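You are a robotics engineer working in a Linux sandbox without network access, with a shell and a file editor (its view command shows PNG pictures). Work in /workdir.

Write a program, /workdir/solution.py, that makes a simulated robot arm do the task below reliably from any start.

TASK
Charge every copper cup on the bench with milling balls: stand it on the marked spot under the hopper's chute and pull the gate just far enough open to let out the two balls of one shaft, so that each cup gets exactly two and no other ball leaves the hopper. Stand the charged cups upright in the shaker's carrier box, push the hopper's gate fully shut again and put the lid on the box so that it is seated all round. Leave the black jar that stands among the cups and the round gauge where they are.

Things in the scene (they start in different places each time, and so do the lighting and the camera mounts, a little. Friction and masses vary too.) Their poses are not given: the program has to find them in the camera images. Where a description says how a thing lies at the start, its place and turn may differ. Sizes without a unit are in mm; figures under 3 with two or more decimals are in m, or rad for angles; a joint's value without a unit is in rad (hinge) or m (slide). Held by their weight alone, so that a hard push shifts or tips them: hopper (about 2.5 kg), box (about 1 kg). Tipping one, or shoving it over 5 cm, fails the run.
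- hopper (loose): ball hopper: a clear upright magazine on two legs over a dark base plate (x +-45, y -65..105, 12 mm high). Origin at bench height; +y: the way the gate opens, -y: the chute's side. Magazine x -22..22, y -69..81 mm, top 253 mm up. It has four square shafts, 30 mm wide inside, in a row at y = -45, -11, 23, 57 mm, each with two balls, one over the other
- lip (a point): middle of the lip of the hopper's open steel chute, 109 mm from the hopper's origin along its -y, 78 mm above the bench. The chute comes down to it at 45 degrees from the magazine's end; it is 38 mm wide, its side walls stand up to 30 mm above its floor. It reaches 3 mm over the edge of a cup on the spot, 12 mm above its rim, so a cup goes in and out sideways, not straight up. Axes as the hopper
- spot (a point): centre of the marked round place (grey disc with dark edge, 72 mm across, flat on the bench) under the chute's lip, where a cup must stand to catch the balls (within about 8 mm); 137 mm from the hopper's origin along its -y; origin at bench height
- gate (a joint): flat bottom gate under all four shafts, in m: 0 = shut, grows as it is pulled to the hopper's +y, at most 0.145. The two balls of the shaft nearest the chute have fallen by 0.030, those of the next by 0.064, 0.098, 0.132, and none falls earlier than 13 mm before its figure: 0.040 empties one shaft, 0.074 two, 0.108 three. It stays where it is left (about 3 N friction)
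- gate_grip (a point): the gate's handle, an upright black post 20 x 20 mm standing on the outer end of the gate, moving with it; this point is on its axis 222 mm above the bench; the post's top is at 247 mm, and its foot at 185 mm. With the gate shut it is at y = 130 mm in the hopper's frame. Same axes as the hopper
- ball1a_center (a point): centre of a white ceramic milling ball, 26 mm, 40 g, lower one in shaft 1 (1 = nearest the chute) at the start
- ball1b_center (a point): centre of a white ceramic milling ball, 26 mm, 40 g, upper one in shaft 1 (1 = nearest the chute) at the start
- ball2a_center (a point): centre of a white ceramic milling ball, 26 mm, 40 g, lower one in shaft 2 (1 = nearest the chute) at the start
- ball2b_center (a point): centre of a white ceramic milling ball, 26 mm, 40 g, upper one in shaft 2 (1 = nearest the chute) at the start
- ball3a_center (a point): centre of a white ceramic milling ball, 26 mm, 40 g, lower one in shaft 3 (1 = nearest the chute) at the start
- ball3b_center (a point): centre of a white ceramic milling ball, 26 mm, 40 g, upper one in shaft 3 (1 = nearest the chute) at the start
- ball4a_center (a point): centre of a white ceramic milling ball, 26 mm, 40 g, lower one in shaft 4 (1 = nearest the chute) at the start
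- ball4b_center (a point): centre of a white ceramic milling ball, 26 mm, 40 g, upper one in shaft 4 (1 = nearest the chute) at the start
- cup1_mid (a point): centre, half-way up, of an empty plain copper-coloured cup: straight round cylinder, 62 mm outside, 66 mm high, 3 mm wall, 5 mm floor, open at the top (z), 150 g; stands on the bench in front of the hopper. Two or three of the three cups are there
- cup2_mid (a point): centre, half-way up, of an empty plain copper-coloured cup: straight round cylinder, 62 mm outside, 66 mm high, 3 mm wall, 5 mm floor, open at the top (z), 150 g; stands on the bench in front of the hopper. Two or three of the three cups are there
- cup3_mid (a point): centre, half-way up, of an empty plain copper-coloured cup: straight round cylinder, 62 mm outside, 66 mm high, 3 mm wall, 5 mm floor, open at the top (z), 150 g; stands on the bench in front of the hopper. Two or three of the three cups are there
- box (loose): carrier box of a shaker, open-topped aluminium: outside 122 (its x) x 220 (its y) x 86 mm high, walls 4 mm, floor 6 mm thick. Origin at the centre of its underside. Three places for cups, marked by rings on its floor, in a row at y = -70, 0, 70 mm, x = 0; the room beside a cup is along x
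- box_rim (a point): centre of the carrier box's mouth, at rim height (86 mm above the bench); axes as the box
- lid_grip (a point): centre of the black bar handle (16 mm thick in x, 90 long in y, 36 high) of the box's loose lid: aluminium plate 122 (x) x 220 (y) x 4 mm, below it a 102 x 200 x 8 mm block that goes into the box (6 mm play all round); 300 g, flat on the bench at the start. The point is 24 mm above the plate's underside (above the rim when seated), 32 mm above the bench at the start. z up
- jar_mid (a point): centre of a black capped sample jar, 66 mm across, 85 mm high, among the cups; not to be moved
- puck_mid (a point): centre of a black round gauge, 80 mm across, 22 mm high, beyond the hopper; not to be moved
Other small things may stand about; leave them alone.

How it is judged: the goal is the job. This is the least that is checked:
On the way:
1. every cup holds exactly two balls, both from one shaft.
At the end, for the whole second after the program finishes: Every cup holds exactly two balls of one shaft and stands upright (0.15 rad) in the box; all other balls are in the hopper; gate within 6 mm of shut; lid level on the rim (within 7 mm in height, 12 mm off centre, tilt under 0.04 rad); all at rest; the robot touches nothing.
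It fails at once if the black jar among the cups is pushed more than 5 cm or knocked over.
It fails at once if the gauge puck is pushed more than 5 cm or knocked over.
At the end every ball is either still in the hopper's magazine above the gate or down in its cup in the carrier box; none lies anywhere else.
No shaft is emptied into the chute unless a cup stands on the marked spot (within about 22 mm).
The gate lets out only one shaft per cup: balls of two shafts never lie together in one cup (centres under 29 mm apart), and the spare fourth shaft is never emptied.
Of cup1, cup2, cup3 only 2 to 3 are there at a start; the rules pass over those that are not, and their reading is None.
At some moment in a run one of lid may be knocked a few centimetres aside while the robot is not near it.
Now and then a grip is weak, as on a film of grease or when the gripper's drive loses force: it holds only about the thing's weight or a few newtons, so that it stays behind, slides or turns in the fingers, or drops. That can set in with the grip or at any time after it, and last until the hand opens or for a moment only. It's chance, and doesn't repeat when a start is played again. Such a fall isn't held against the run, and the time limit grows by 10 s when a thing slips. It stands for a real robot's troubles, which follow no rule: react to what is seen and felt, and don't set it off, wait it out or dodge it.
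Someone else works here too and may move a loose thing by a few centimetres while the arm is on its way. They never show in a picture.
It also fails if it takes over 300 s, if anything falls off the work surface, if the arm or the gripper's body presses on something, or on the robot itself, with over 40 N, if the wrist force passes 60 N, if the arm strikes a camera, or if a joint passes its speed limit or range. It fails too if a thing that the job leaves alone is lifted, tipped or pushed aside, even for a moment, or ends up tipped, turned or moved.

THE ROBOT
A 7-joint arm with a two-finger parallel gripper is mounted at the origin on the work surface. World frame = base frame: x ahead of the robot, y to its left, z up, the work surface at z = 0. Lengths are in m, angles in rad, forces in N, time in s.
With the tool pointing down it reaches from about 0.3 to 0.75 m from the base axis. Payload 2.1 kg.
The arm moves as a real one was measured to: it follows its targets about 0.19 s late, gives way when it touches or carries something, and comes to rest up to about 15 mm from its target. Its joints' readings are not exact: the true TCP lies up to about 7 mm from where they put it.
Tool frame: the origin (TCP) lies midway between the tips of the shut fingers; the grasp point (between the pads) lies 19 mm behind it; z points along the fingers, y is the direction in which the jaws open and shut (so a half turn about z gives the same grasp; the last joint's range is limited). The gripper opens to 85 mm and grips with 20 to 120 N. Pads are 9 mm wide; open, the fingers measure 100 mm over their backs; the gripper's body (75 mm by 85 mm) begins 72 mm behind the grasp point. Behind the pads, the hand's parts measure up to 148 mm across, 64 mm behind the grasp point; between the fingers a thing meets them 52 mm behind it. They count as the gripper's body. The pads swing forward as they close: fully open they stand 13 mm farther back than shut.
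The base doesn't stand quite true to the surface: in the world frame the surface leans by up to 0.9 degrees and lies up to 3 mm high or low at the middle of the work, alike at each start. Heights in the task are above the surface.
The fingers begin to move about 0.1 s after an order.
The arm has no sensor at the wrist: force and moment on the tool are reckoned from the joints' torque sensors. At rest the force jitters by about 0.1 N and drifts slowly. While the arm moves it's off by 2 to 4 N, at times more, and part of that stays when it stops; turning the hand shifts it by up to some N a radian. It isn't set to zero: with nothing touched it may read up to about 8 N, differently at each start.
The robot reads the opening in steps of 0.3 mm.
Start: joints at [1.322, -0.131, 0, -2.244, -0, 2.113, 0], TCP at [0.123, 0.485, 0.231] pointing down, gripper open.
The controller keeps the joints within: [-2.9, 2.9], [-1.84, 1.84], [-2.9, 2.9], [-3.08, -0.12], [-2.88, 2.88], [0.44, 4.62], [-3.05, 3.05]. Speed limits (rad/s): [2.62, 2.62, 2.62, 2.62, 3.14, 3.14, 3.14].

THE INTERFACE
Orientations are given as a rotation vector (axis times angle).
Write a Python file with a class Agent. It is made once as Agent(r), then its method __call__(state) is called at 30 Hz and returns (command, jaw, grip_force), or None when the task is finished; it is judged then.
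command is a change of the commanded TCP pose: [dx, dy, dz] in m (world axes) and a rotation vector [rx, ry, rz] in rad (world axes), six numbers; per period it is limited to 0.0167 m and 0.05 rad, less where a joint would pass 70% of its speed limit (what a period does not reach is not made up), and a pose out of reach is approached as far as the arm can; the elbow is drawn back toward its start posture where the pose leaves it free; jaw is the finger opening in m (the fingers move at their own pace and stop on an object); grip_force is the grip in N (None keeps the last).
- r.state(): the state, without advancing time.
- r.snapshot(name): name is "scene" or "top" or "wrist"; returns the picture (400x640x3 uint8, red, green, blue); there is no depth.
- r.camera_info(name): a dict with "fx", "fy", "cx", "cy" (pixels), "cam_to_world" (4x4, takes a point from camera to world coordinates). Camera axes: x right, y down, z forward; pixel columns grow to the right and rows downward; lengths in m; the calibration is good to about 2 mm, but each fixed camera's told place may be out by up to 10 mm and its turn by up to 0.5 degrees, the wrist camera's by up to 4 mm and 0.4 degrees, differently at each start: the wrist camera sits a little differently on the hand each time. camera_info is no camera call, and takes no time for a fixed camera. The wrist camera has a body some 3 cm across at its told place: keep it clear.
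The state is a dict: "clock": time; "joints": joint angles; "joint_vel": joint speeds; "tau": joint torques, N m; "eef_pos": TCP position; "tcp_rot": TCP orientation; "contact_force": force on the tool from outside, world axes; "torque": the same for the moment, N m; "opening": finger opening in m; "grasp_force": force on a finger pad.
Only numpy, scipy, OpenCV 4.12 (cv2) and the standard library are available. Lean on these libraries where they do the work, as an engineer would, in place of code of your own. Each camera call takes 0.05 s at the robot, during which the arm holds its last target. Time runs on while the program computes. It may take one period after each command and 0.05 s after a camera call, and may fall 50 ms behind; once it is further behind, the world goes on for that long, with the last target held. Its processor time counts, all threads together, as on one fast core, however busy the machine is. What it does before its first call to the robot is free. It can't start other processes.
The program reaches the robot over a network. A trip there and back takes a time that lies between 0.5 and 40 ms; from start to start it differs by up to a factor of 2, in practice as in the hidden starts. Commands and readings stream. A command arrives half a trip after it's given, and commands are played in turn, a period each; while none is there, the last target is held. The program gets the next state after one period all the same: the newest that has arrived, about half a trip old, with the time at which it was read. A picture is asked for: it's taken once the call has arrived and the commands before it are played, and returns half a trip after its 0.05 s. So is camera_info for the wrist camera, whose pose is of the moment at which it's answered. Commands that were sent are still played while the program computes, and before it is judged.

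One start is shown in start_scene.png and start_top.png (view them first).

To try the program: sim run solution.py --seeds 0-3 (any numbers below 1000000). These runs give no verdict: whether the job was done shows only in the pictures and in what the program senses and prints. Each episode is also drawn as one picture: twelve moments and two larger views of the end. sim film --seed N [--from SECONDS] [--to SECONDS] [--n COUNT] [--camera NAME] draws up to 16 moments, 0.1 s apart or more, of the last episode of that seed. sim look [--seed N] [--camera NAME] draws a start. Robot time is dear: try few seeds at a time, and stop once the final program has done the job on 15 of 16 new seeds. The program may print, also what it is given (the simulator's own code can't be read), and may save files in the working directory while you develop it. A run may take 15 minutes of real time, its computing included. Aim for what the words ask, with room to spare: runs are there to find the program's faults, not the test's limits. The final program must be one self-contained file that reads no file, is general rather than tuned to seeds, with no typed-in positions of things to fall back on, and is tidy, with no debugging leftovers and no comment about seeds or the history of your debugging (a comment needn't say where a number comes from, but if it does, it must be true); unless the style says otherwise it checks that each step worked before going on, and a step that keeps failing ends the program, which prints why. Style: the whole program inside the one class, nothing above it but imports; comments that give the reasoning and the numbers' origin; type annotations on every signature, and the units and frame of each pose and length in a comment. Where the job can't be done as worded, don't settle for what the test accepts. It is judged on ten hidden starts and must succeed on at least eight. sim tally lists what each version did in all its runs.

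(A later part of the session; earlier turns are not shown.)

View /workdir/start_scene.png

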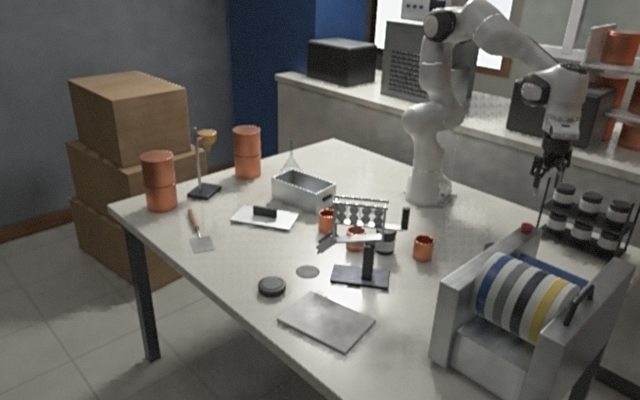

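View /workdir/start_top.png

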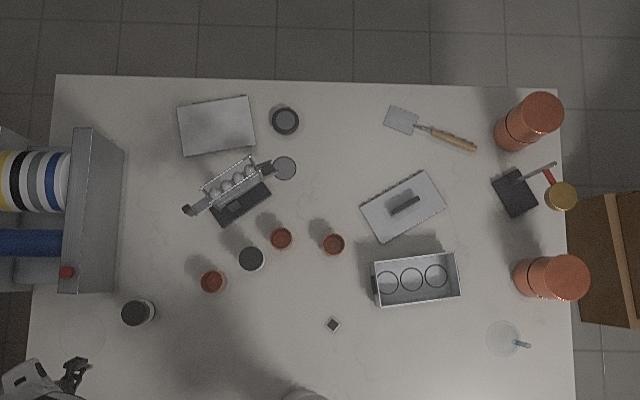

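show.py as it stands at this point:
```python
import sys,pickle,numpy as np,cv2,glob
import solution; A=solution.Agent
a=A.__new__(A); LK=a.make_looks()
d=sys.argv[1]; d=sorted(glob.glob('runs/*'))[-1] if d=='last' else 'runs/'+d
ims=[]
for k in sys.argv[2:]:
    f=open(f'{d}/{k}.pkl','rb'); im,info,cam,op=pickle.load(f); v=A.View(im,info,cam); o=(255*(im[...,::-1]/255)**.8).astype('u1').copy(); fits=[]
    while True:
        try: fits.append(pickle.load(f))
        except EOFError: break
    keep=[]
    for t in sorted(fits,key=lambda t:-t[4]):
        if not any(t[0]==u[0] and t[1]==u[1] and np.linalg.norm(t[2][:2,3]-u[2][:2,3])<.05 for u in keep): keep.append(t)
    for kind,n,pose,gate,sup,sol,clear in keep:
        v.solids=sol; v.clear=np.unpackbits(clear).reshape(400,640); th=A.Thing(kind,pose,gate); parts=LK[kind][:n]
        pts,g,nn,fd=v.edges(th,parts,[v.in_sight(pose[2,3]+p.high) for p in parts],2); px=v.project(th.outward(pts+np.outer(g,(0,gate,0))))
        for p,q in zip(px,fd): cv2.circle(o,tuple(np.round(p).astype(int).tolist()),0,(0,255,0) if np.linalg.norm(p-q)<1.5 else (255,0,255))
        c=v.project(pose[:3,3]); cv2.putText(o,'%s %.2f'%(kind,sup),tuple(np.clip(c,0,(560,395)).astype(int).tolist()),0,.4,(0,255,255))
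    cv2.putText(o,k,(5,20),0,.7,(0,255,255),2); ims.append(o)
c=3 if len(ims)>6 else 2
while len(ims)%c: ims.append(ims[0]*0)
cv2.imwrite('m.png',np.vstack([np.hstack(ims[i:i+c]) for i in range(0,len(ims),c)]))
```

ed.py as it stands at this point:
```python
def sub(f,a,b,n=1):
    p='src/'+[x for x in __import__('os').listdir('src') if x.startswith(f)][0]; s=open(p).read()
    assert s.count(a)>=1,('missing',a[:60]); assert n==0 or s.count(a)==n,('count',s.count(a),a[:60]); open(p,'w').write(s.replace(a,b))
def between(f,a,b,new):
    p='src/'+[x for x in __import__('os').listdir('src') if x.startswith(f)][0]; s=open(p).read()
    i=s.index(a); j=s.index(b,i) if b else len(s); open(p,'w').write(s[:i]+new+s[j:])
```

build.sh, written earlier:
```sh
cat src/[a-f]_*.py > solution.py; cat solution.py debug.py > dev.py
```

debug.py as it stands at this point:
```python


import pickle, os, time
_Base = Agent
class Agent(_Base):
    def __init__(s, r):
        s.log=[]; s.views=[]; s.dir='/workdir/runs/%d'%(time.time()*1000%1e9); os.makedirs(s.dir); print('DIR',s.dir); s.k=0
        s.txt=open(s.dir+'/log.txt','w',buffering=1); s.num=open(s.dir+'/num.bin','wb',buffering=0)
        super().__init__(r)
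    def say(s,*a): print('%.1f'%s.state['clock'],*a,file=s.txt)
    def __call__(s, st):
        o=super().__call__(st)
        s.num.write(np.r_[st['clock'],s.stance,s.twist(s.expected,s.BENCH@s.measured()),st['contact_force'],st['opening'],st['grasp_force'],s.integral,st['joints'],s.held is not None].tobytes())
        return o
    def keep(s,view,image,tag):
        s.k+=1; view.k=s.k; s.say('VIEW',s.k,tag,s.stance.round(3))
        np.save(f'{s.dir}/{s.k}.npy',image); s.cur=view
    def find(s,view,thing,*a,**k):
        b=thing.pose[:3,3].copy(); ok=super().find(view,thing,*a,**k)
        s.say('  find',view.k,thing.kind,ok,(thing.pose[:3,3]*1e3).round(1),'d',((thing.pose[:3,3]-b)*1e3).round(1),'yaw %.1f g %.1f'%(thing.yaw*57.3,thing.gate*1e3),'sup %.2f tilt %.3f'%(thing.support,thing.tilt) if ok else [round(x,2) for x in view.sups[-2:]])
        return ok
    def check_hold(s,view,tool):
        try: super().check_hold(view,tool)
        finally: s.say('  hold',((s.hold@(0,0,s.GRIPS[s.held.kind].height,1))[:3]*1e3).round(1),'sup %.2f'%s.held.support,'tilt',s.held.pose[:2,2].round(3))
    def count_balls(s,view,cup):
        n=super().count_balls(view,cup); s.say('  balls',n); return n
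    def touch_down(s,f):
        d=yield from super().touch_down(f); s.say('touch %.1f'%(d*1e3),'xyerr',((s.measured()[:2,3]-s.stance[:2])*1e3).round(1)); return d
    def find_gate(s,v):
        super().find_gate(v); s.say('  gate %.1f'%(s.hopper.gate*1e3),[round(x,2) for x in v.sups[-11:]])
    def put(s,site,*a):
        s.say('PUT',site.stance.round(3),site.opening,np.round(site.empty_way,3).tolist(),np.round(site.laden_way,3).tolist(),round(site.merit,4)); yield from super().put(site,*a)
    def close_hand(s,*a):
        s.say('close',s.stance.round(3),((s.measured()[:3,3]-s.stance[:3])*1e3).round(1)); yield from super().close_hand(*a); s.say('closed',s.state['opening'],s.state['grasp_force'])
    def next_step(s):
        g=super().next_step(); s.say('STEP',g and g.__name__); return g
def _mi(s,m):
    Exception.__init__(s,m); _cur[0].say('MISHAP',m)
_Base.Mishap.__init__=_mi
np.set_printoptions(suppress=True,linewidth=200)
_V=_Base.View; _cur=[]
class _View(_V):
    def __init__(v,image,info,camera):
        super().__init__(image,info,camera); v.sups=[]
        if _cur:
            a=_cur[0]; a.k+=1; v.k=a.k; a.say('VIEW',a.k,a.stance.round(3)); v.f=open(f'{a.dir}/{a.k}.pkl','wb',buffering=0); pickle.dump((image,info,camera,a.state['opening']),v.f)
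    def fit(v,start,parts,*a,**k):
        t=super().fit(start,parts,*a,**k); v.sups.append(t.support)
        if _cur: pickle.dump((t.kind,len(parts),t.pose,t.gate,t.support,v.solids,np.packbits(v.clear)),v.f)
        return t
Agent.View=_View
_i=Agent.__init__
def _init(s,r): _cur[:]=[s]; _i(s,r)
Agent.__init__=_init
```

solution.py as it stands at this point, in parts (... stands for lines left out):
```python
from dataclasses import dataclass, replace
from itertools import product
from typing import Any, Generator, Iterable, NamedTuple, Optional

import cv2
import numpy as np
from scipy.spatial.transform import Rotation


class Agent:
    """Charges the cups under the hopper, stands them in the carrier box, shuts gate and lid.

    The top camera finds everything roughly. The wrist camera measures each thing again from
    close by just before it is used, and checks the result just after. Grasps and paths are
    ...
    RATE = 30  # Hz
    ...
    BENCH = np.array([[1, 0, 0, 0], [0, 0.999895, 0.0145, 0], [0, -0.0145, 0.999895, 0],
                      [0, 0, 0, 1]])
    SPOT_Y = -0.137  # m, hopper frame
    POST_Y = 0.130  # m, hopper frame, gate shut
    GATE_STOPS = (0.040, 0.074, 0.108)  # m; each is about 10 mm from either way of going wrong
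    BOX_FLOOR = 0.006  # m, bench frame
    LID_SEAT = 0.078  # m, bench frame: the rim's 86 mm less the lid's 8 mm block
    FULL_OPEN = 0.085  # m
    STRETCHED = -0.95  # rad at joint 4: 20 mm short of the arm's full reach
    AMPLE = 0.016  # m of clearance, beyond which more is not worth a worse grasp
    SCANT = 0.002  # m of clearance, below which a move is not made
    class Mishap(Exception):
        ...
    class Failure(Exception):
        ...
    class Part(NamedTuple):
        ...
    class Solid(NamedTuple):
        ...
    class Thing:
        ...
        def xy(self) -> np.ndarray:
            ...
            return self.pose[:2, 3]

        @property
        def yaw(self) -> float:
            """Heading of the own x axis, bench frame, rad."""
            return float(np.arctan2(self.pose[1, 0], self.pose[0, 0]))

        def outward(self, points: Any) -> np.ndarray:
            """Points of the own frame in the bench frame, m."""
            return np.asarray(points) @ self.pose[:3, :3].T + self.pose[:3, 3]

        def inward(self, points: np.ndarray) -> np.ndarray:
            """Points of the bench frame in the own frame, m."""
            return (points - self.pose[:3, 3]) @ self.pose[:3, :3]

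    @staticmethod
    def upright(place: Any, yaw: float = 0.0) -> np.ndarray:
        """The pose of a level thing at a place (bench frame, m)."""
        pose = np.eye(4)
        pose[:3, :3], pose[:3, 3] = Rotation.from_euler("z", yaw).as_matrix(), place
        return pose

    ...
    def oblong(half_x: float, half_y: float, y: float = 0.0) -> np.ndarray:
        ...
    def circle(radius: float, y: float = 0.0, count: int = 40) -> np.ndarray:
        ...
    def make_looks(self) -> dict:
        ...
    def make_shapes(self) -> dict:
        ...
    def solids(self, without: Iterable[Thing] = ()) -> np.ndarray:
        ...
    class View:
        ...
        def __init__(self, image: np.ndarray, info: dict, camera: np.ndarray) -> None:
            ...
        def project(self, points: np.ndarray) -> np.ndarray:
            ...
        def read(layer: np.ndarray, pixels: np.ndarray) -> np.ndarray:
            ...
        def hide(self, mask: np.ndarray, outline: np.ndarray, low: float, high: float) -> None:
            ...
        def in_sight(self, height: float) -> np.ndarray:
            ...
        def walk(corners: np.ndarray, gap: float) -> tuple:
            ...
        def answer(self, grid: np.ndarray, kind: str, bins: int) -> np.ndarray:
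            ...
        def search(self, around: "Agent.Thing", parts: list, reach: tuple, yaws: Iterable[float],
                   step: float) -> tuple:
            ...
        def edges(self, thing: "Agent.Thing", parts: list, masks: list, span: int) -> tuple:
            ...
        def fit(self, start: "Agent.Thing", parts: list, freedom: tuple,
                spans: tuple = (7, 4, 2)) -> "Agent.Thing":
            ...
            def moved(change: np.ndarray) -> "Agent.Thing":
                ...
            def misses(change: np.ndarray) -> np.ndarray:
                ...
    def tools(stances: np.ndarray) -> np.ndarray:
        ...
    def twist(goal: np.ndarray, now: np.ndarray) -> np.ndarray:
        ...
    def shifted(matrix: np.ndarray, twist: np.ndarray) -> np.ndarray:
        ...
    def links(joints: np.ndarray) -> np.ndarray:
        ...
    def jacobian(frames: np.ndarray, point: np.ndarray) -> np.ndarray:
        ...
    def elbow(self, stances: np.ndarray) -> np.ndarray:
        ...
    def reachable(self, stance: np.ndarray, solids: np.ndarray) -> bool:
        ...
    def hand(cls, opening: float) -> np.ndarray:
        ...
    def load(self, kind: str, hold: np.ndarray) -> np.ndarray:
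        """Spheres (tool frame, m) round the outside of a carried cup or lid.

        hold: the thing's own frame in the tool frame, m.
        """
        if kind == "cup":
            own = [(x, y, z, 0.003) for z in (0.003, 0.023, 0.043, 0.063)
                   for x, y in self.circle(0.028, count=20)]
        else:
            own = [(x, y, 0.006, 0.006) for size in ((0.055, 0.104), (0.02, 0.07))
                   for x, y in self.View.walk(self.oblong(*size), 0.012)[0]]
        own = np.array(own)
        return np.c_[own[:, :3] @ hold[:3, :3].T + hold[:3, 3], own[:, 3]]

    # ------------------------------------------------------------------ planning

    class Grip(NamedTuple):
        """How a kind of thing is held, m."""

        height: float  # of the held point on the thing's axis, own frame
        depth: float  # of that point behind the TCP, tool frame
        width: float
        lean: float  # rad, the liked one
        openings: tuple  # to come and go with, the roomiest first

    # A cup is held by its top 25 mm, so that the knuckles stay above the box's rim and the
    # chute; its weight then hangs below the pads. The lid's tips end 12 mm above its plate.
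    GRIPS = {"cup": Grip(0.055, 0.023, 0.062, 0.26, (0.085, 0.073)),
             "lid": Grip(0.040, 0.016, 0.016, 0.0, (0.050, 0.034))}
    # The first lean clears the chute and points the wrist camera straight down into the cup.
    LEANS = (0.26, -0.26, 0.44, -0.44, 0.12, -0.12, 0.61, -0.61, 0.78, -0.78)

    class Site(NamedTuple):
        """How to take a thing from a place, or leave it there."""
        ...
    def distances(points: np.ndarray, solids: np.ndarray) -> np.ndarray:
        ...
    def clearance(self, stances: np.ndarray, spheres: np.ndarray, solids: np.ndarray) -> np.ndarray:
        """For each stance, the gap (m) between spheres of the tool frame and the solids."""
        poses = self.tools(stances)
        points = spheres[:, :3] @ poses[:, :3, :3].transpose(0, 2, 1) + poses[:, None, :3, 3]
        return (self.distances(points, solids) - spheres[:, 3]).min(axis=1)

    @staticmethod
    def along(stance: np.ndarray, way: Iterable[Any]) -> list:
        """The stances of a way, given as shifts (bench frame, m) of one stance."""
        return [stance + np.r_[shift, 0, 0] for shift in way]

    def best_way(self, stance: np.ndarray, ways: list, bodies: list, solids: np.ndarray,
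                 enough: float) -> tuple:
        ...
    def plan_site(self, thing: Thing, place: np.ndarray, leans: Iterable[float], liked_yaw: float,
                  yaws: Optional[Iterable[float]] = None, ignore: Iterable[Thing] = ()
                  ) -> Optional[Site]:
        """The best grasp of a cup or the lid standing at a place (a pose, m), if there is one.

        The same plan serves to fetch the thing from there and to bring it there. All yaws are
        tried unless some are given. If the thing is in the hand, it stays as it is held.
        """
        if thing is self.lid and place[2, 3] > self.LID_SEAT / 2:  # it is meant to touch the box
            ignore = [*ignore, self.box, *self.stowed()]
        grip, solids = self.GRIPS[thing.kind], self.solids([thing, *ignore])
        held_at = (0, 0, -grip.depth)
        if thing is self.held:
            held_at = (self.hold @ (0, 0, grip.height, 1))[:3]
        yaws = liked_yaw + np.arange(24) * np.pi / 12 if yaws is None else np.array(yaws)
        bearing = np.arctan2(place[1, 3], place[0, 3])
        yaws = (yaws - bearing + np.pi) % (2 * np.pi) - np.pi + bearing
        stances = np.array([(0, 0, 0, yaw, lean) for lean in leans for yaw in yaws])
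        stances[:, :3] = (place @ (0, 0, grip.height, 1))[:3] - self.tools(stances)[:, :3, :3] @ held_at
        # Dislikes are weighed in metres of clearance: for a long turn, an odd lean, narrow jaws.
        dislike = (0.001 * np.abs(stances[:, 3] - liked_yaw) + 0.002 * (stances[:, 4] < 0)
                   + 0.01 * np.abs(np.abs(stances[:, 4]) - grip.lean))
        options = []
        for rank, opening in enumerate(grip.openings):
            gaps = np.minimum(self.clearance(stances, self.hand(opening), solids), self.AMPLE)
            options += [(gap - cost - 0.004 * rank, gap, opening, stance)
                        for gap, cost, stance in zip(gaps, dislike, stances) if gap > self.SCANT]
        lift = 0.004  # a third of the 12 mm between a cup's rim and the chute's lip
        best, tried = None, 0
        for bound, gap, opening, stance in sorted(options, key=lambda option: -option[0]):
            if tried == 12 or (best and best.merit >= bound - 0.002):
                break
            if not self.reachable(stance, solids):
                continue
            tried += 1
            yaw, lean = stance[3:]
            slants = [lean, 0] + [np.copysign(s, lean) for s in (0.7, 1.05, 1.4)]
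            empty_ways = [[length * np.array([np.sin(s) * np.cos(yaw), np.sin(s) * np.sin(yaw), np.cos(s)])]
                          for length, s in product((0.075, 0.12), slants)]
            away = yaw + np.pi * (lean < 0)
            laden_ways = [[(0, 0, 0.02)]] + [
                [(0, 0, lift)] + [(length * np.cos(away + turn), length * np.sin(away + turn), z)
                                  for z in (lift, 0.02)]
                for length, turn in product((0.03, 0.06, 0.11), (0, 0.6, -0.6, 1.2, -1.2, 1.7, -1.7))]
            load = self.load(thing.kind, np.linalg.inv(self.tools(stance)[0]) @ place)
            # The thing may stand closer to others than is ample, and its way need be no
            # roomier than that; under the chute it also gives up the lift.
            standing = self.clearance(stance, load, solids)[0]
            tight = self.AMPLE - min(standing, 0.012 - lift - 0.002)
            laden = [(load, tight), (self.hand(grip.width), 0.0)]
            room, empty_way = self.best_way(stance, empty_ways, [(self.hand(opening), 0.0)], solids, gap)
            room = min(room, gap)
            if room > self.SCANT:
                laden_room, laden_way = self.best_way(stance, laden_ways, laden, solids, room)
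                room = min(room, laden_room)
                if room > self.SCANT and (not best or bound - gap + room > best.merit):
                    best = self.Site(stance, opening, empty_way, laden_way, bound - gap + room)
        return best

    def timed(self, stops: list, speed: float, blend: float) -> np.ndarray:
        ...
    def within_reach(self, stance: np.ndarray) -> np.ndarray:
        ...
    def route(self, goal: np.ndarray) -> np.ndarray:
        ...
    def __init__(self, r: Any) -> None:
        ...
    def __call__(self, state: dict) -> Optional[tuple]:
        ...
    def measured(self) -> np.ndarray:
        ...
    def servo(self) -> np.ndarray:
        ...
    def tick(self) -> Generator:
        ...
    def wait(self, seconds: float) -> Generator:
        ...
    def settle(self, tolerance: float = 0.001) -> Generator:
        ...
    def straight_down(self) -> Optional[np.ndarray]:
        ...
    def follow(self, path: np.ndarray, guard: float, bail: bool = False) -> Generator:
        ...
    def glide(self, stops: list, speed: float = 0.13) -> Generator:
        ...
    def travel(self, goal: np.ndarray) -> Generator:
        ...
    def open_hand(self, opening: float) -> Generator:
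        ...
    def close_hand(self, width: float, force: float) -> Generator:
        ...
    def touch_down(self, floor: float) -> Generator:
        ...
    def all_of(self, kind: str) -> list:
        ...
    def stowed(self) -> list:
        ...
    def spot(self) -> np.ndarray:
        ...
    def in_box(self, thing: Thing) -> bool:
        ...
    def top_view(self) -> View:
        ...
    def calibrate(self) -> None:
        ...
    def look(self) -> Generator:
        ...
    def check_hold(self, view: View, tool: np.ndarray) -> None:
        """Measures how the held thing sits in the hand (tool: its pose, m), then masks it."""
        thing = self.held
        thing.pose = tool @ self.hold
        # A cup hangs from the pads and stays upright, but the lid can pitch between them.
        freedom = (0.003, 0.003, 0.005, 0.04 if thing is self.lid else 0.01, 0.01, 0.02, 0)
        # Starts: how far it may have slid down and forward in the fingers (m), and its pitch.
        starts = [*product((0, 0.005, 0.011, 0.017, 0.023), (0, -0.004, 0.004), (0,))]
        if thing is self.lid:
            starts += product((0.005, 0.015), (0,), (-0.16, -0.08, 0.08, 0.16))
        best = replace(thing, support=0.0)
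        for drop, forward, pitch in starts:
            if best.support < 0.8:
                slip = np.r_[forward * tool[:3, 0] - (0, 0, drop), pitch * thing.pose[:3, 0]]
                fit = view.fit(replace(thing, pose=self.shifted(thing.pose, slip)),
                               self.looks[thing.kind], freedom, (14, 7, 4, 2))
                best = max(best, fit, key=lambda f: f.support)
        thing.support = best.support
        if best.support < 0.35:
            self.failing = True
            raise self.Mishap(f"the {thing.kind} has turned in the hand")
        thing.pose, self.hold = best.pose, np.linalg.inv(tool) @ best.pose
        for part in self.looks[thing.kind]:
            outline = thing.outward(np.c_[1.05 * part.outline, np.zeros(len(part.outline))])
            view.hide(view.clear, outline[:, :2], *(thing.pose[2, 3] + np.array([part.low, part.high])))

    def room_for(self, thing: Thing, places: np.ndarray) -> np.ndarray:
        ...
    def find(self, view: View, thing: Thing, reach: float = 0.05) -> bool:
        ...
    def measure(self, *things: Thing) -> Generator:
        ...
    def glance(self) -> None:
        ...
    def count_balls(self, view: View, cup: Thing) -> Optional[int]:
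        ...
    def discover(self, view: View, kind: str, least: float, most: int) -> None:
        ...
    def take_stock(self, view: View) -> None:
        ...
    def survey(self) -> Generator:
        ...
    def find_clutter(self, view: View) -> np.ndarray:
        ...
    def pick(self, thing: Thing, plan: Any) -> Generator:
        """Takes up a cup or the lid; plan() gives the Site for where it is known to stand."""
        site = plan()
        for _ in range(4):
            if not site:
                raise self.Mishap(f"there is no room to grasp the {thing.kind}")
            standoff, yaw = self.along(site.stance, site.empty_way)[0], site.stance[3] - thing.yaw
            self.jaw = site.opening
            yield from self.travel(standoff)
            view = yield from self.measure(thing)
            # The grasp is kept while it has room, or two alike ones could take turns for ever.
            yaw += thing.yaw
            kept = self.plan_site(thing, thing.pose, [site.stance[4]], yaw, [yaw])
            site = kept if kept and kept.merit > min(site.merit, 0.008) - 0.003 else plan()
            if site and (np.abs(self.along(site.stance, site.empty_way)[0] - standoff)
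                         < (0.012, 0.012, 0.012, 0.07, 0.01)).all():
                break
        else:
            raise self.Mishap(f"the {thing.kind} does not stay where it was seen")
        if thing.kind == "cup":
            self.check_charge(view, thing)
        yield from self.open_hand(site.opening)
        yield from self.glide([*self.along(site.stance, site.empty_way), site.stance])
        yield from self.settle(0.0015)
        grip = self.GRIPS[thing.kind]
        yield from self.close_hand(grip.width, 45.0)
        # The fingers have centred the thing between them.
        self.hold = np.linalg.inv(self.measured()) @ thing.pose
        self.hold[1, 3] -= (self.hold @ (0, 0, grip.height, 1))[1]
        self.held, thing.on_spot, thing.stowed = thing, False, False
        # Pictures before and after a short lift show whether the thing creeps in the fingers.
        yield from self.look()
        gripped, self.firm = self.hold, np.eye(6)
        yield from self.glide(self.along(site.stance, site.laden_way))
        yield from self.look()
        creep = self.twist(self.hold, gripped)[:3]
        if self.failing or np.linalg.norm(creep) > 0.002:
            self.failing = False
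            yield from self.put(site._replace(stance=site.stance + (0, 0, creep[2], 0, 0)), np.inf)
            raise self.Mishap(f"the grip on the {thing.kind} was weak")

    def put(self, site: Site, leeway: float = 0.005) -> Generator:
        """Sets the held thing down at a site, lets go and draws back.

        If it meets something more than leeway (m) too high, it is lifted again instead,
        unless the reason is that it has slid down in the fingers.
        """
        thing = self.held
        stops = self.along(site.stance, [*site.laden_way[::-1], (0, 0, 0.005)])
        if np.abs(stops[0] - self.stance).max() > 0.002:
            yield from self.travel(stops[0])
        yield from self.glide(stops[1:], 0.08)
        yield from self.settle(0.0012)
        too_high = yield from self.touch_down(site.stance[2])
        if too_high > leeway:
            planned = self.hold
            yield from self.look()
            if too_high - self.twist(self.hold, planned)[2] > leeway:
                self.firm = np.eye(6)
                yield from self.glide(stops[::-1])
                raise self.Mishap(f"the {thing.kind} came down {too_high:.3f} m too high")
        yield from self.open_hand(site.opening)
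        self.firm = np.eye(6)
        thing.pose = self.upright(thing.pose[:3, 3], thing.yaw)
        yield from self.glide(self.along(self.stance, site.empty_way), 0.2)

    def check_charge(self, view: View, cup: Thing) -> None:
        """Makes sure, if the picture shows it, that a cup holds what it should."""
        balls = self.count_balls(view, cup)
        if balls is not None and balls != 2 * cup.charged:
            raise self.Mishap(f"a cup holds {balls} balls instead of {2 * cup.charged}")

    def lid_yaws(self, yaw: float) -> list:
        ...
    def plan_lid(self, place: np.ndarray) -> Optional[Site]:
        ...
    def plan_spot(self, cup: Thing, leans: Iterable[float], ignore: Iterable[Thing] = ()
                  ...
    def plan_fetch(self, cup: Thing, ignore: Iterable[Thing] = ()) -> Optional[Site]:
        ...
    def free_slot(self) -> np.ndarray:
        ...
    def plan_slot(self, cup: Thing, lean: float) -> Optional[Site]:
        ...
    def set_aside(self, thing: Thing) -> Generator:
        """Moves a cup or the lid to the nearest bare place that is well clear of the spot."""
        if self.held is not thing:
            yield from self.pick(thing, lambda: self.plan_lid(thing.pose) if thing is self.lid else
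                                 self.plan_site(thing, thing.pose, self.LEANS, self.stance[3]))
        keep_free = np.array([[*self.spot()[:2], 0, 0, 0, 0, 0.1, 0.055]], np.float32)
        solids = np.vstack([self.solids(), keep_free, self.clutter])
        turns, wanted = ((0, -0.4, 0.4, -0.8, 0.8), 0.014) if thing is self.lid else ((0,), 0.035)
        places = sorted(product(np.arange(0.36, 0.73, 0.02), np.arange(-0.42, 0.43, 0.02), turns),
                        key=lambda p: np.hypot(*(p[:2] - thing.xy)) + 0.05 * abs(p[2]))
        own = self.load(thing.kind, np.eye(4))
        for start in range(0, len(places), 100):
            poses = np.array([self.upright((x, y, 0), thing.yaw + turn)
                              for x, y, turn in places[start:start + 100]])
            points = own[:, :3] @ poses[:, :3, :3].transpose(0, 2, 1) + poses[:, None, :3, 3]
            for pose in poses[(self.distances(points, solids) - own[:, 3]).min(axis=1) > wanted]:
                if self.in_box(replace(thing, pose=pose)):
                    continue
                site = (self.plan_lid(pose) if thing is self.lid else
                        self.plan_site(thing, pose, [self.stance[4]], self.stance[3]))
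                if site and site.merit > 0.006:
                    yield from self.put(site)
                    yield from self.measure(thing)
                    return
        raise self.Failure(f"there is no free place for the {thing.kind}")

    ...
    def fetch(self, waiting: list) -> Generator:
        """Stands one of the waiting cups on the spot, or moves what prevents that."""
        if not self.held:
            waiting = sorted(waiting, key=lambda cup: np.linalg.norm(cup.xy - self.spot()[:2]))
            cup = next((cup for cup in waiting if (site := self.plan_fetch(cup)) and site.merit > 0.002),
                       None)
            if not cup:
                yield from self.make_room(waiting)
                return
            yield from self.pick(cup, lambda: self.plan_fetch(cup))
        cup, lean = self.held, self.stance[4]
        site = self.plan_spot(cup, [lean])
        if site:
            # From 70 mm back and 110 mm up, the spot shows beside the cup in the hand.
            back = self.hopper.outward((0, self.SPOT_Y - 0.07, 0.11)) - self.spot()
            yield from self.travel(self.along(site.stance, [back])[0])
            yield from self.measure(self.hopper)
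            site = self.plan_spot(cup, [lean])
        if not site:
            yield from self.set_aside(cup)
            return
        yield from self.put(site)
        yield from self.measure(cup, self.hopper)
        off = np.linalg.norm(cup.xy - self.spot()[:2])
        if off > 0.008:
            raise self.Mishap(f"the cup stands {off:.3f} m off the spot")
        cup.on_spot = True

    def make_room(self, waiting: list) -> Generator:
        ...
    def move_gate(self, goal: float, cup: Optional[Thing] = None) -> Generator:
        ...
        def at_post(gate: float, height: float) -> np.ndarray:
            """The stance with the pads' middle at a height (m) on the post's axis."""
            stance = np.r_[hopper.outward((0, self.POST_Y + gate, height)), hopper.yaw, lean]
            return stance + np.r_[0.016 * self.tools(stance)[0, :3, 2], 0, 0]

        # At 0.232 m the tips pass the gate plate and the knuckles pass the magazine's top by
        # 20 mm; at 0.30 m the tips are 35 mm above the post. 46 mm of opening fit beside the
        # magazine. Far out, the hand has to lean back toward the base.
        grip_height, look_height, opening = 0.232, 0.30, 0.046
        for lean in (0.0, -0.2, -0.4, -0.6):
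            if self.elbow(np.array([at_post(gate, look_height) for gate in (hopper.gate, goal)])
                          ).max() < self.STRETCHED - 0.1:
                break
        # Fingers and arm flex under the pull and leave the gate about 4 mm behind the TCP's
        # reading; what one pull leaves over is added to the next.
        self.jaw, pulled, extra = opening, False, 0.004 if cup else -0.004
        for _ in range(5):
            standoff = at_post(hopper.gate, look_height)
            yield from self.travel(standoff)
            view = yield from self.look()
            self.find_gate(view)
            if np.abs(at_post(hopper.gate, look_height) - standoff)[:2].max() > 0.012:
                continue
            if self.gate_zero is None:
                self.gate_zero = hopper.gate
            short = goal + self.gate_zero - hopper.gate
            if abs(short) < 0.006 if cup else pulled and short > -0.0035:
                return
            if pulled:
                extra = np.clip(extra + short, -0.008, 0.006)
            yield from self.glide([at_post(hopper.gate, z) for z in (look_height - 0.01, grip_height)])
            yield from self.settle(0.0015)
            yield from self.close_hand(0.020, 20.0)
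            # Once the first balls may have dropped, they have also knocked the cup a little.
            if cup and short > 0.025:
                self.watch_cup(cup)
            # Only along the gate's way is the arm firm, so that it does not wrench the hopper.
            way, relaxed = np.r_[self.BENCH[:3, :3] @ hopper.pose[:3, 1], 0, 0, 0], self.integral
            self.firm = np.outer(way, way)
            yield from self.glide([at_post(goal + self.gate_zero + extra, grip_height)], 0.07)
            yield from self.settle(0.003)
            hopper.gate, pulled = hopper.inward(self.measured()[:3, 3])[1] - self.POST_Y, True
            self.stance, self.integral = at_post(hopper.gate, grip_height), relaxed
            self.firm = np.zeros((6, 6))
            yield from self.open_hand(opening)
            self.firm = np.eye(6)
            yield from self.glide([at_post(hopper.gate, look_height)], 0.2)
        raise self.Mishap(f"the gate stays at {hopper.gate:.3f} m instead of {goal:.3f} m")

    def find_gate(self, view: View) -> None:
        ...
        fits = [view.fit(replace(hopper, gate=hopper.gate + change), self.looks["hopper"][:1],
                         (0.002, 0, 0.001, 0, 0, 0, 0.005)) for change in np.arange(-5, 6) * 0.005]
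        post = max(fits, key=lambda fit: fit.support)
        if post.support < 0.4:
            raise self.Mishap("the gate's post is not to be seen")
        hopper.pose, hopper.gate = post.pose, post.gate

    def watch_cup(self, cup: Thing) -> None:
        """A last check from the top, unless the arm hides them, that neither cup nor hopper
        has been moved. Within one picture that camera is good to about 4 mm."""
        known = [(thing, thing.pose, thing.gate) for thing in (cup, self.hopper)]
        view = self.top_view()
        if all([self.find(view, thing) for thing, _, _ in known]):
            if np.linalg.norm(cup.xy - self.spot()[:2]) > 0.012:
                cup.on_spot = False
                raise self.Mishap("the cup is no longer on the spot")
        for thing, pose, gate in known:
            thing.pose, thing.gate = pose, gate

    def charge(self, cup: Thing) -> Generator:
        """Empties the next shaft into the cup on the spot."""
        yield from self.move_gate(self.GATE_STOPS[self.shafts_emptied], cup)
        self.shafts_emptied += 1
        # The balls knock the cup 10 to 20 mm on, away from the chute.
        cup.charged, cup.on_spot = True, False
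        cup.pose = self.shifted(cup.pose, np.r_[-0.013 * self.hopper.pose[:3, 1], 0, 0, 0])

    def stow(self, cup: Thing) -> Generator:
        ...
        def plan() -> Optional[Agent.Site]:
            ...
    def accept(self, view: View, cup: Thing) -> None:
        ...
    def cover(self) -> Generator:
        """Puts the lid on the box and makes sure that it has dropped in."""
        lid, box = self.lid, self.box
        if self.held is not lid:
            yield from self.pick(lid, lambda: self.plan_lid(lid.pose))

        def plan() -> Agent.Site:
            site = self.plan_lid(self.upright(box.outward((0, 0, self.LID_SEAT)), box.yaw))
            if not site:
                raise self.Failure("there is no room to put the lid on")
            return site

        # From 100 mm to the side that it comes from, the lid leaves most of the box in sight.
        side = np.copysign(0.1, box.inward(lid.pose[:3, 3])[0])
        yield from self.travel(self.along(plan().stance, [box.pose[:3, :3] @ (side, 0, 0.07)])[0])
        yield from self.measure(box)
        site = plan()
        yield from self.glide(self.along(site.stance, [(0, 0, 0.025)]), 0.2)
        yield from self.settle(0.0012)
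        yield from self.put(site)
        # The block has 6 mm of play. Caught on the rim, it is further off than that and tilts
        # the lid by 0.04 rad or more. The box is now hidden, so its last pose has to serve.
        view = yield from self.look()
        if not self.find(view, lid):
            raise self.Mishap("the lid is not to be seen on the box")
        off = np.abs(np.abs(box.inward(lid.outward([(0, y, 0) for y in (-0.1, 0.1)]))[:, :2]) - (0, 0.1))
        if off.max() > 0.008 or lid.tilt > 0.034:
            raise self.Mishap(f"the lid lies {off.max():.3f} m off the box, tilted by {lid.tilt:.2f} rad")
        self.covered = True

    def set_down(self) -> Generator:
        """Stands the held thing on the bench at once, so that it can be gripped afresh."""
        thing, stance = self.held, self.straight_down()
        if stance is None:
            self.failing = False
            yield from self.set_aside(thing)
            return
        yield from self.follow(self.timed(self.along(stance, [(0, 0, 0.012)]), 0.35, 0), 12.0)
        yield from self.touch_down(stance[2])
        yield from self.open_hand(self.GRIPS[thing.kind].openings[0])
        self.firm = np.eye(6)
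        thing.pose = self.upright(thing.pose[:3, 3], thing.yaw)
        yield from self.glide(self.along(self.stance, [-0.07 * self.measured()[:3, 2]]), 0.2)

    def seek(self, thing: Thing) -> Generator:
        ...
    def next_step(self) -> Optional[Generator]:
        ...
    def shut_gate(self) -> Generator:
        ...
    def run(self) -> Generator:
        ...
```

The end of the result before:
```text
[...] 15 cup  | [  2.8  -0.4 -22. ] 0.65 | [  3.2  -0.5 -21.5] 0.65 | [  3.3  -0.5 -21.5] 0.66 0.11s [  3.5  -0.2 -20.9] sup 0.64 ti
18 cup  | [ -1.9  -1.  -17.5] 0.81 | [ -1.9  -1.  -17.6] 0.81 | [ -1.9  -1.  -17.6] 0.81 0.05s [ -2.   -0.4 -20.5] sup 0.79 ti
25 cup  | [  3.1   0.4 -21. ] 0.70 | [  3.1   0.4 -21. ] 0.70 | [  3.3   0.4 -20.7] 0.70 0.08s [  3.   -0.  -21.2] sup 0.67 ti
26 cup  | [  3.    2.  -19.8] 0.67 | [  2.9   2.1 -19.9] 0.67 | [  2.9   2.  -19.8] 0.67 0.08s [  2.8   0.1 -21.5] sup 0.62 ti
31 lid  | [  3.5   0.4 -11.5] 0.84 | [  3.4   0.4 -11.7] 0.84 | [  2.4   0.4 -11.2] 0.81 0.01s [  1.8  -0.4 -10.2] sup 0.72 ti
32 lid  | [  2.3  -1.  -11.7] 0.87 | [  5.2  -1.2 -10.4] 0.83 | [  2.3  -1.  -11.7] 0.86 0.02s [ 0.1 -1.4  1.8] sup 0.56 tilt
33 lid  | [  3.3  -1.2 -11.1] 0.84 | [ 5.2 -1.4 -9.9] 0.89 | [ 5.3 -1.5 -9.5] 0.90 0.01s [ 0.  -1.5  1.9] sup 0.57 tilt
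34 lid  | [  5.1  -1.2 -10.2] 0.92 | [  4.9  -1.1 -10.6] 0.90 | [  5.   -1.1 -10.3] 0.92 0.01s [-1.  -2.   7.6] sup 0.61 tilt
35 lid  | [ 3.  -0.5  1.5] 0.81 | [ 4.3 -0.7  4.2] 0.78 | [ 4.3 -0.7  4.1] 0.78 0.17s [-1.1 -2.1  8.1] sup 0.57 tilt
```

```bash
cd /workdir && python3 show.py 226877588 15 16 60 61; grep -h -A3 "^[0-9.]* closed 0.019" runs/2268*/log.txt runs/2264*/log.txt | grep find | cut -c1-140
```

View /workdir/m.png

```text
28.8   find 13 cup True [566.9  79.7  -0.1] d [-0.7 -1.7  2.1] yaw 29.3 g 0.0 sup 0.48 tilt 0.000
28.8   find 13 hopper True [487.9 191.3   8.8] d [-2.8 -2.8  5.2] yaw 35.6 g -1.3 sup 0.72 tilt 0.000
33.5   find 16 cup True [619.7 108.5  -0.1] d [-0.7 -1.6  3.3] yaw 0.2 g 0.0 sup 0.75 tilt 0.000
33.5   find 16 hopper False [558.3 229.5   4.7] d [0. 0. 0.] yaw 28.0 g 1.5 [0.07, 0.09]
75.0   find 32 cup True [620.  105.9  -0. ] d [-0.9 -4.6  2.2] yaw 0.4 g 0.0 sup 0.80 tilt 0.000
75.0   find 32 hopper False [558.5 227.4   6.6] d [0. 0. 0.] yaw 28.2 g 42.3 [0.11, 0.02]
139.8   find 61 cup True [620.1 111.   -0.2] d [-1.5 -2.6  2.9] yaw -0.1 g 0.0 sup 0.67 tilt 0.000
139.8   find 61 hopper True [555.4 231.5  -0.2] d [-3.3  3.5 -3.9] yaw 29.8 g 74.4 sup 0.62 tilt 0.000
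178.1   find 74 hopper True [559.  226.8   2.9] d [ 0.9 -3.2  0.7] yaw 29.2 g -0.2 sup 0.89 tilt 0.013
29.6   find 12 cup True [ 595.1 -104.    -0. ] d [ 3.4 -6.1  3.5] yaw 14.6 g 0.0 sup 0.60 tilt 0.000
29.6   find 12 hopper False [614.5  35.7   6.1] d [0. 0. 0.] yaw -13.1 g -0.1 [0.18, 0.12]
71.3   find 29 cup True [ 591.7 -101.5   -0.1] d [ 3.5 -6.7  3.7] yaw -0.9 g 0.0 sup 0.70 tilt 0.000
71.3   find 29 hopper True [618.3  37.7  15.6] d [ 4.5  0.9 12.2] yaw -11.1 g 40.2 sup 0.52 tilt 0.000
102.3   find 39 hopper True [614.1  34.5   4.3] d [ 0.1 -4.2 -0.6] yaw -13.1 g -0.1 sup 0.76 tilt 0.009
29.9   find 13 cup True [665.8 -83.2  -0. ] d [-0.3 -1.7  3.5] yaw 0.8 g 0.0 sup 0.74 tilt 0.000
29.9   find 13 hopper True [616.8  48.4   5.3] d [-1.6 -0.4  3.1] yaw 21.9 g -0.1 sup 0.65 tilt 0.000
78.8   find 33 cup True [664.6 -83.3  -0.1] d [-0.5 -2.7  3.1] yaw 0.5 g 0.0 sup 0.83 tilt 0.000
78.8   find 33 hopper True [616.9  51.9   0.3] d [-5.2  3.7 -1.8] yaw 23.5 g 42.5 sup 0.71 tilt 0.000
170.9   find 72 cup True [667.4 -75.3  -0. ] d [-0.5 -1.6  3.9] yaw 30.3 g 0.0 sup 0.68 tilt 0.000
170.9   find 72 hopper True [616.   52.6   4.8] d [-2.   4.8  1.5] yaw 22.2 g 72.0 sup 0.71 tilt 0.000
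202.6   find 82 hopper True [618.5  43.5   2.6] d [ 0.7 -4.3 -0.2] yaw 21.1 g -0.2 sup 0.84 tilt 0.011
39.9   find 13 cup True [629.1 -85.3   0. ] d [  0.4 -11.2   3.7] yaw 0.0 g 0.0 sup [0.17, 0.71]
39.9   find 13 hopper True [6.033e+02 5.150e+01 1.000e-01] d [-2.5 -2.9 -0.4] yaw 12.8 g 2.3 sup [0.63, 0.73]
86.2   find 26 cup True [632.1 -86.7   0. ] d [  0.4 -11.    3. ] yaw -0.2 g 0.0 sup [0.11, 0.71]
86.2   find 26 hopper True [6.03e+02 5.27e+01 1.00e-01] d [-3.1 -0.2 -0.4] yaw 13.2 g 42.1 sup [0.49, 0.55]
115.9   find 34 hopper True [6.042e+02 5.190e+01 2.000e-01] d [-0.6 -2.1 -1.2] yaw 12.1 g -2.2 sup [0.43, 0.39]
28.0   find 10 cup True [ 5.950e+02 -1.048e+02 -1.000e-01] d [ 3.  -7.2  3.5] yaw 13.5 g 0.0 sup [0.17, 0.49]
28.0   find 10 hopper True [6.198e+02 3.410e+01 1.000e-01] d [ 2.7 -0.1  0.3] yaw -10.7 g 1.1 sup [0.44, 0.48]
68.0   find 21 cup True [ 590.4 -102.     0. ] d [ 1.7 -7.5  3.6] yaw -1.0 g 0.0 sup [0.21, 0.7]
68.0   find 21 hopper True [620.7  38.2   0. ] d [5.  2.  1.3] yaw -10.9 g 40.0 sup [0.49, 0.51]
98.6   find 29 hopper True [ 6.152e+02  3.570e+01 -5.000e-01] d [-1.4 -1.4  0.8] yaw -13.0 g -3.9 sup [0.52, 0.38]
```

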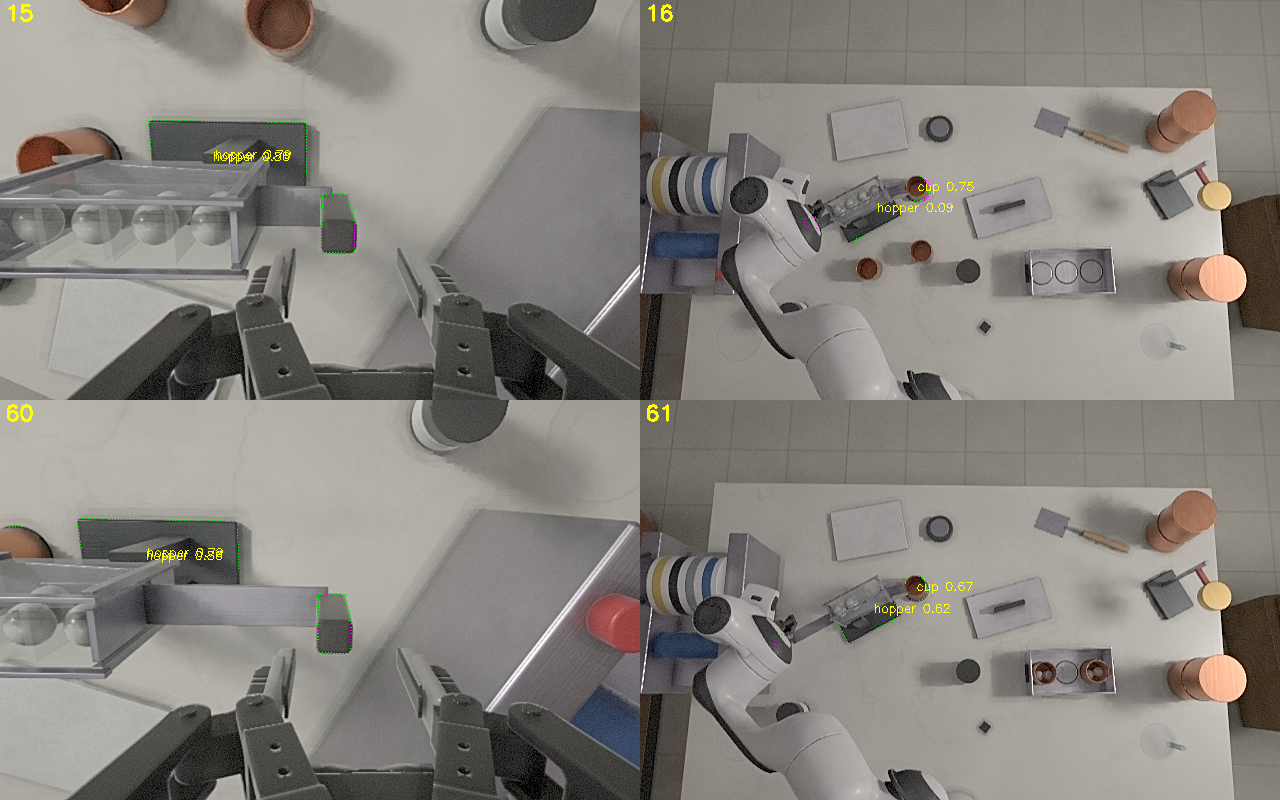

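```bash
cd /workdir && cat > p4.py <<'E'
from ed import *
# --- gate: last check, with a clean retreat
between('f','''            # Once the first balls may have dropped''','''            self.firm = np.zeros((6, 6))
            yield from self.open_hand(opening)''','''            # Once the first balls may have dropped, they have also knocked the cup a little.
            if cup and short > 0.025:
                cup.on_spot = self.still_on_spot(cup)
            if not cup or cup.on_spot:
                # The arm is firm only along the gate's way, so as not to wrench the hopper.
                way, relaxed = np.r_[self.BENCH[:3, :3] @ hopper.pose[:3, 1], 0, 0, 0], self.integral
                self.firm = np.outer(way, way)
                yield from self.glide([at_post(goal + self.gate_zero + extra, grip_height)], 0.07)
                yield from self.settle(0.003)
                hopper.gate, pulled = hopper.inward(self.measured()[:3, 3])[1] - self.POST_Y, True
                self.stance, self.integral = at_post(hopper.gate, grip_height), relaxed
''')
sub('f','''            yield from self.glide([at_post(hopper.gate, look_height)], 0.2)
''','''            yield from self.glide([at_post(hopper.gate, look_height)], 0.2)
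            if cup and not cup.on_spot:
                raise self.Mishap("the cup is no longer on the spot")
''')
between('f','''    def watch_cup''','''    def charge''','''    def still_on_spot(self, cup: Thing) -> bool:
        """A last check from the top that neither cup nor hopper has been moved.

        If that picture shows both, it is good to about 4 mm. What the arm hides is taken from
        the last wrist picture, which can disagree with it by 11 mm.
        """
        known = [(thing, thing.pose, thing.gate) for thing in (cup, self.hopper)]
        view = self.top_view()
        both = all([self.find(view, thing) for thing, _, _ in known])
        if np.linalg.norm(cup.xy - self.spot()[:2]) > (0.012 if both else 0.016):
            return False
        for thing, pose, gate in known:
            thing.pose, thing.gate = pose, gate
        return True

''')
# --- put = lower + let_go; lid rub
between('f','''    def put(self''','''        thing = self.held
        stops =''','''    def lower(self, site: Site, leeway: float) -> Generator:
        """Sets the held thing down at a site.

        If it meets something more than leeway (m) too high, it is lifted again instead,
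        unless the reason is that it has slid down in the fingers.
        """
''')
between('f','''        yield from self.open_hand(site.opening)
        self.firm = np.eye(6)
        thing.pose''','''    def check_charge''','''
    def let_go(self, opening: float, way: list) -> Generator:
        """Opens the hand (m) and draws it back along a way (shifts, bench frame, m)."""
        thing, self.firm = self.held, np.zeros((6, 6))
        yield from self.open_hand(opening)
        self.firm = np.eye(6)
        thing.pose = self.upright(thing.pose[:3, 3], thing.yaw)
        yield from self.glide(self.along(self.stance, way), 0.2)

    def put(self, site: Site, leeway: float = 0.005) -> Generator:
        """Leaves the held thing at a site; leeway (m) as for lower."""
        yield from self.lower(site, leeway)
        yield from self.let_go(site.opening, site.empty_way)

''')
between('f','''        yield from self.open_hand(self.GRIPS[thing.kind].openings[0])''','''    def seek''','''        yield from self.let_go(self.GRIPS[thing.kind].openings[0], [-0.07 * self.measured()[:3, 2]])

''')
between('f','''        yield from self.put(site)
        # The block has 6 mm''','''        self.covered = True''','''        yield from self.lower(site, 0.013)  # 8 mm more than for a cup, in case the block is caught
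        yield from self.rub_in()
        yield from self.let_go(site.opening, site.empty_way)
        # The block has 6 mm of play, and pictures from two postures disagree by a few mm and
        # up to 0.027 rad. The box is now hidden, so its last pose has to serve.
        view = yield from self.look()
        if not self.find(view, lid):
            raise self.Mishap("the lid is not to be seen on the box")
        off = np.abs(np.abs(box.inward(lid.outward([(0, y, 0) for y in (-0.1, 0.1)]))[:, :2]) - (0, 0.1))
        if off.max() > 0.011 or lid.tilt > 0.04:
            raise self.Mishap(f"the lid lies {off.max():.3f} m off the box, tilted by {lid.tilt:.2f} rad")
''')
sub('f','''    def set_down(self)''','''    def rub_in(self) -> Generator:
        """Rubs the lid round a 10 mm square on the rim, so that a caught block drops in.

        The hand aims 6 mm low, which with the servo soft in z presses with some 10 N.
        """
        start, relaxed = self.stance, self.integral
        square = [(x, y, -0.006) for x, y in (*self.oblong(0.005, 0.005), (0, 0))]
        self.firm = np.diag([1.0, 1, 0, 0, 0, 1])
        yield from self.follow(self.timed(self.along(start, square @ self.box.pose[:3, :3].T), 0.04, 0),
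                               30.0)
        yield from self.wait(0.3)
        self.stance, self.integral = np.r_[start[:2], self.measured()[2, 3], start[3:]], relaxed
        self.firm = np.zeros((6, 6))
        yield from self.wait(0.15)

    def set_down(self)''')
# --- hold bias
sub('c','''        held_at = (0, 0, -grip.depth)
''','''        held_at = (grip.ahead, 0, -grip.depth)
''')
sub('c','''        depth: float  # of that point behind the TCP, tool frame
''','''        depth: float  # of that point behind the TCP, tool frame
        ahead: float  # of that point along the tool's x; cups land about 2 mm short of the aim
''')
sub('c','Grip(0.055, 0.023, 0.062,','Grip(0.055, 0.023, 0.0015, 0.062,')
sub('c','Grip(0.040, 0.016, 0.016,','Grip(0.040, 0.016, 0.0, 0.016,')
# --- types, attributes
sub('a','from typing import Any, Generator, Iterable, NamedTuple, Optional','from typing import Any, Callable, Generator, Iterable, NamedTuple, Optional')
sub('a','import numpy as np\n','import numpy as np\nfrom numpy.typing import ArrayLike\n')
sub('b','points: Any','points: ArrayLike'); sub('b','place: Any','place: ArrayLike'); sub('c','Iterable[Any]','Iterable[ArrayLike]')
sub('f','plan: Any','plan: Callable[[], Optional[Site]]')
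E
python3 p4.py; sed -i 's/def put(s,site,\*a):/def lower(s,site,*a):/; s/super().put(site,\*a)/super().lower(site,*a)/' debug.py; sh build.sh; python3 -m pyflakes solution.py 2>&1 | head; python3 - <<'E'
import re
s=open('/workdir/solution.py').read()
print(max(map(len,s.splitlines())), sum(len(l)>100 for l in s.splitlines()))
E
cat off.py
```

```text
108 32
# offline: detection + planning on top pictures
import numpy as np,cv2,pickle,time,sys
from multiprocessing import Pool
np.set_printoptions(precision=3,suppress=True,linewidth=200)
import solution; A=solution.Agent
rec,log=pickle.load(open('data/p0.pkl','rb')); ci=rec[0][2]
class Rb:
    def state(s): return log[0][0]
def mk(s):
    a=A(Rb()); C=np.linalg.inv(a.BENCH)@ci['cam_to_world']; C[:2,3]+=(-.008,-.01)
    v=a.View(cv2.imread(f'L/top{s}.png')[...,::-1],ci,C); a.take_stock(v); a.stance=np.array([.5,0,.36,0,0]); a.overview=v
    return a
def job(s):
    a=mk(s); t=time.process_time(); o='%d '%s+' '.join('%s%.2f'%(t.kind[0],t.support) for t in a.things[1:])
    sp=a.spot(); o+=' | gap '+' '.join('%s%d'%(k[0],1e3*(a.distances(sp+(0,0,.01),a.solids([t for t in a.things if t.kind!=k]))-.031)) for k in ('jar','puck','box','lid','cup'))
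    cups=a.all_of('cup')
    for c in cups:
        t0=time.process_time(); p=a.plan_fetch(c,[a.lid]+[x for x in cups if x is not c and np.linalg.norm(x.xy-sp[:2])<.12]); o+=' | '+('NONE' if not p else '%.0f y%.1f l%.2f'%(p.merit*1e3,*p.stance[3:]))+' %.1fs'%(time.process_time()-t0)
    p=a.plan_slot(cups[0],.26); q=a.plan_lid(a.lid.pose); o+=' | slot %s lid %s'%(p and round(p.merit*1e3),q and round(q.merit*1e3))
    o+=' gate '+''.join('%d'%a.reachable(np.r_[a.hopper.outward((0,.13+g,z)),a.hopper.yaw,0],a.solids()) for g in (0,.108) for z in (.212,.29))
    return o
if __name__=='__main__':
    for o in Pool(4).imap(job,range(int(sys.argv[1]),int(sys.argv[2]))): print(o)
```

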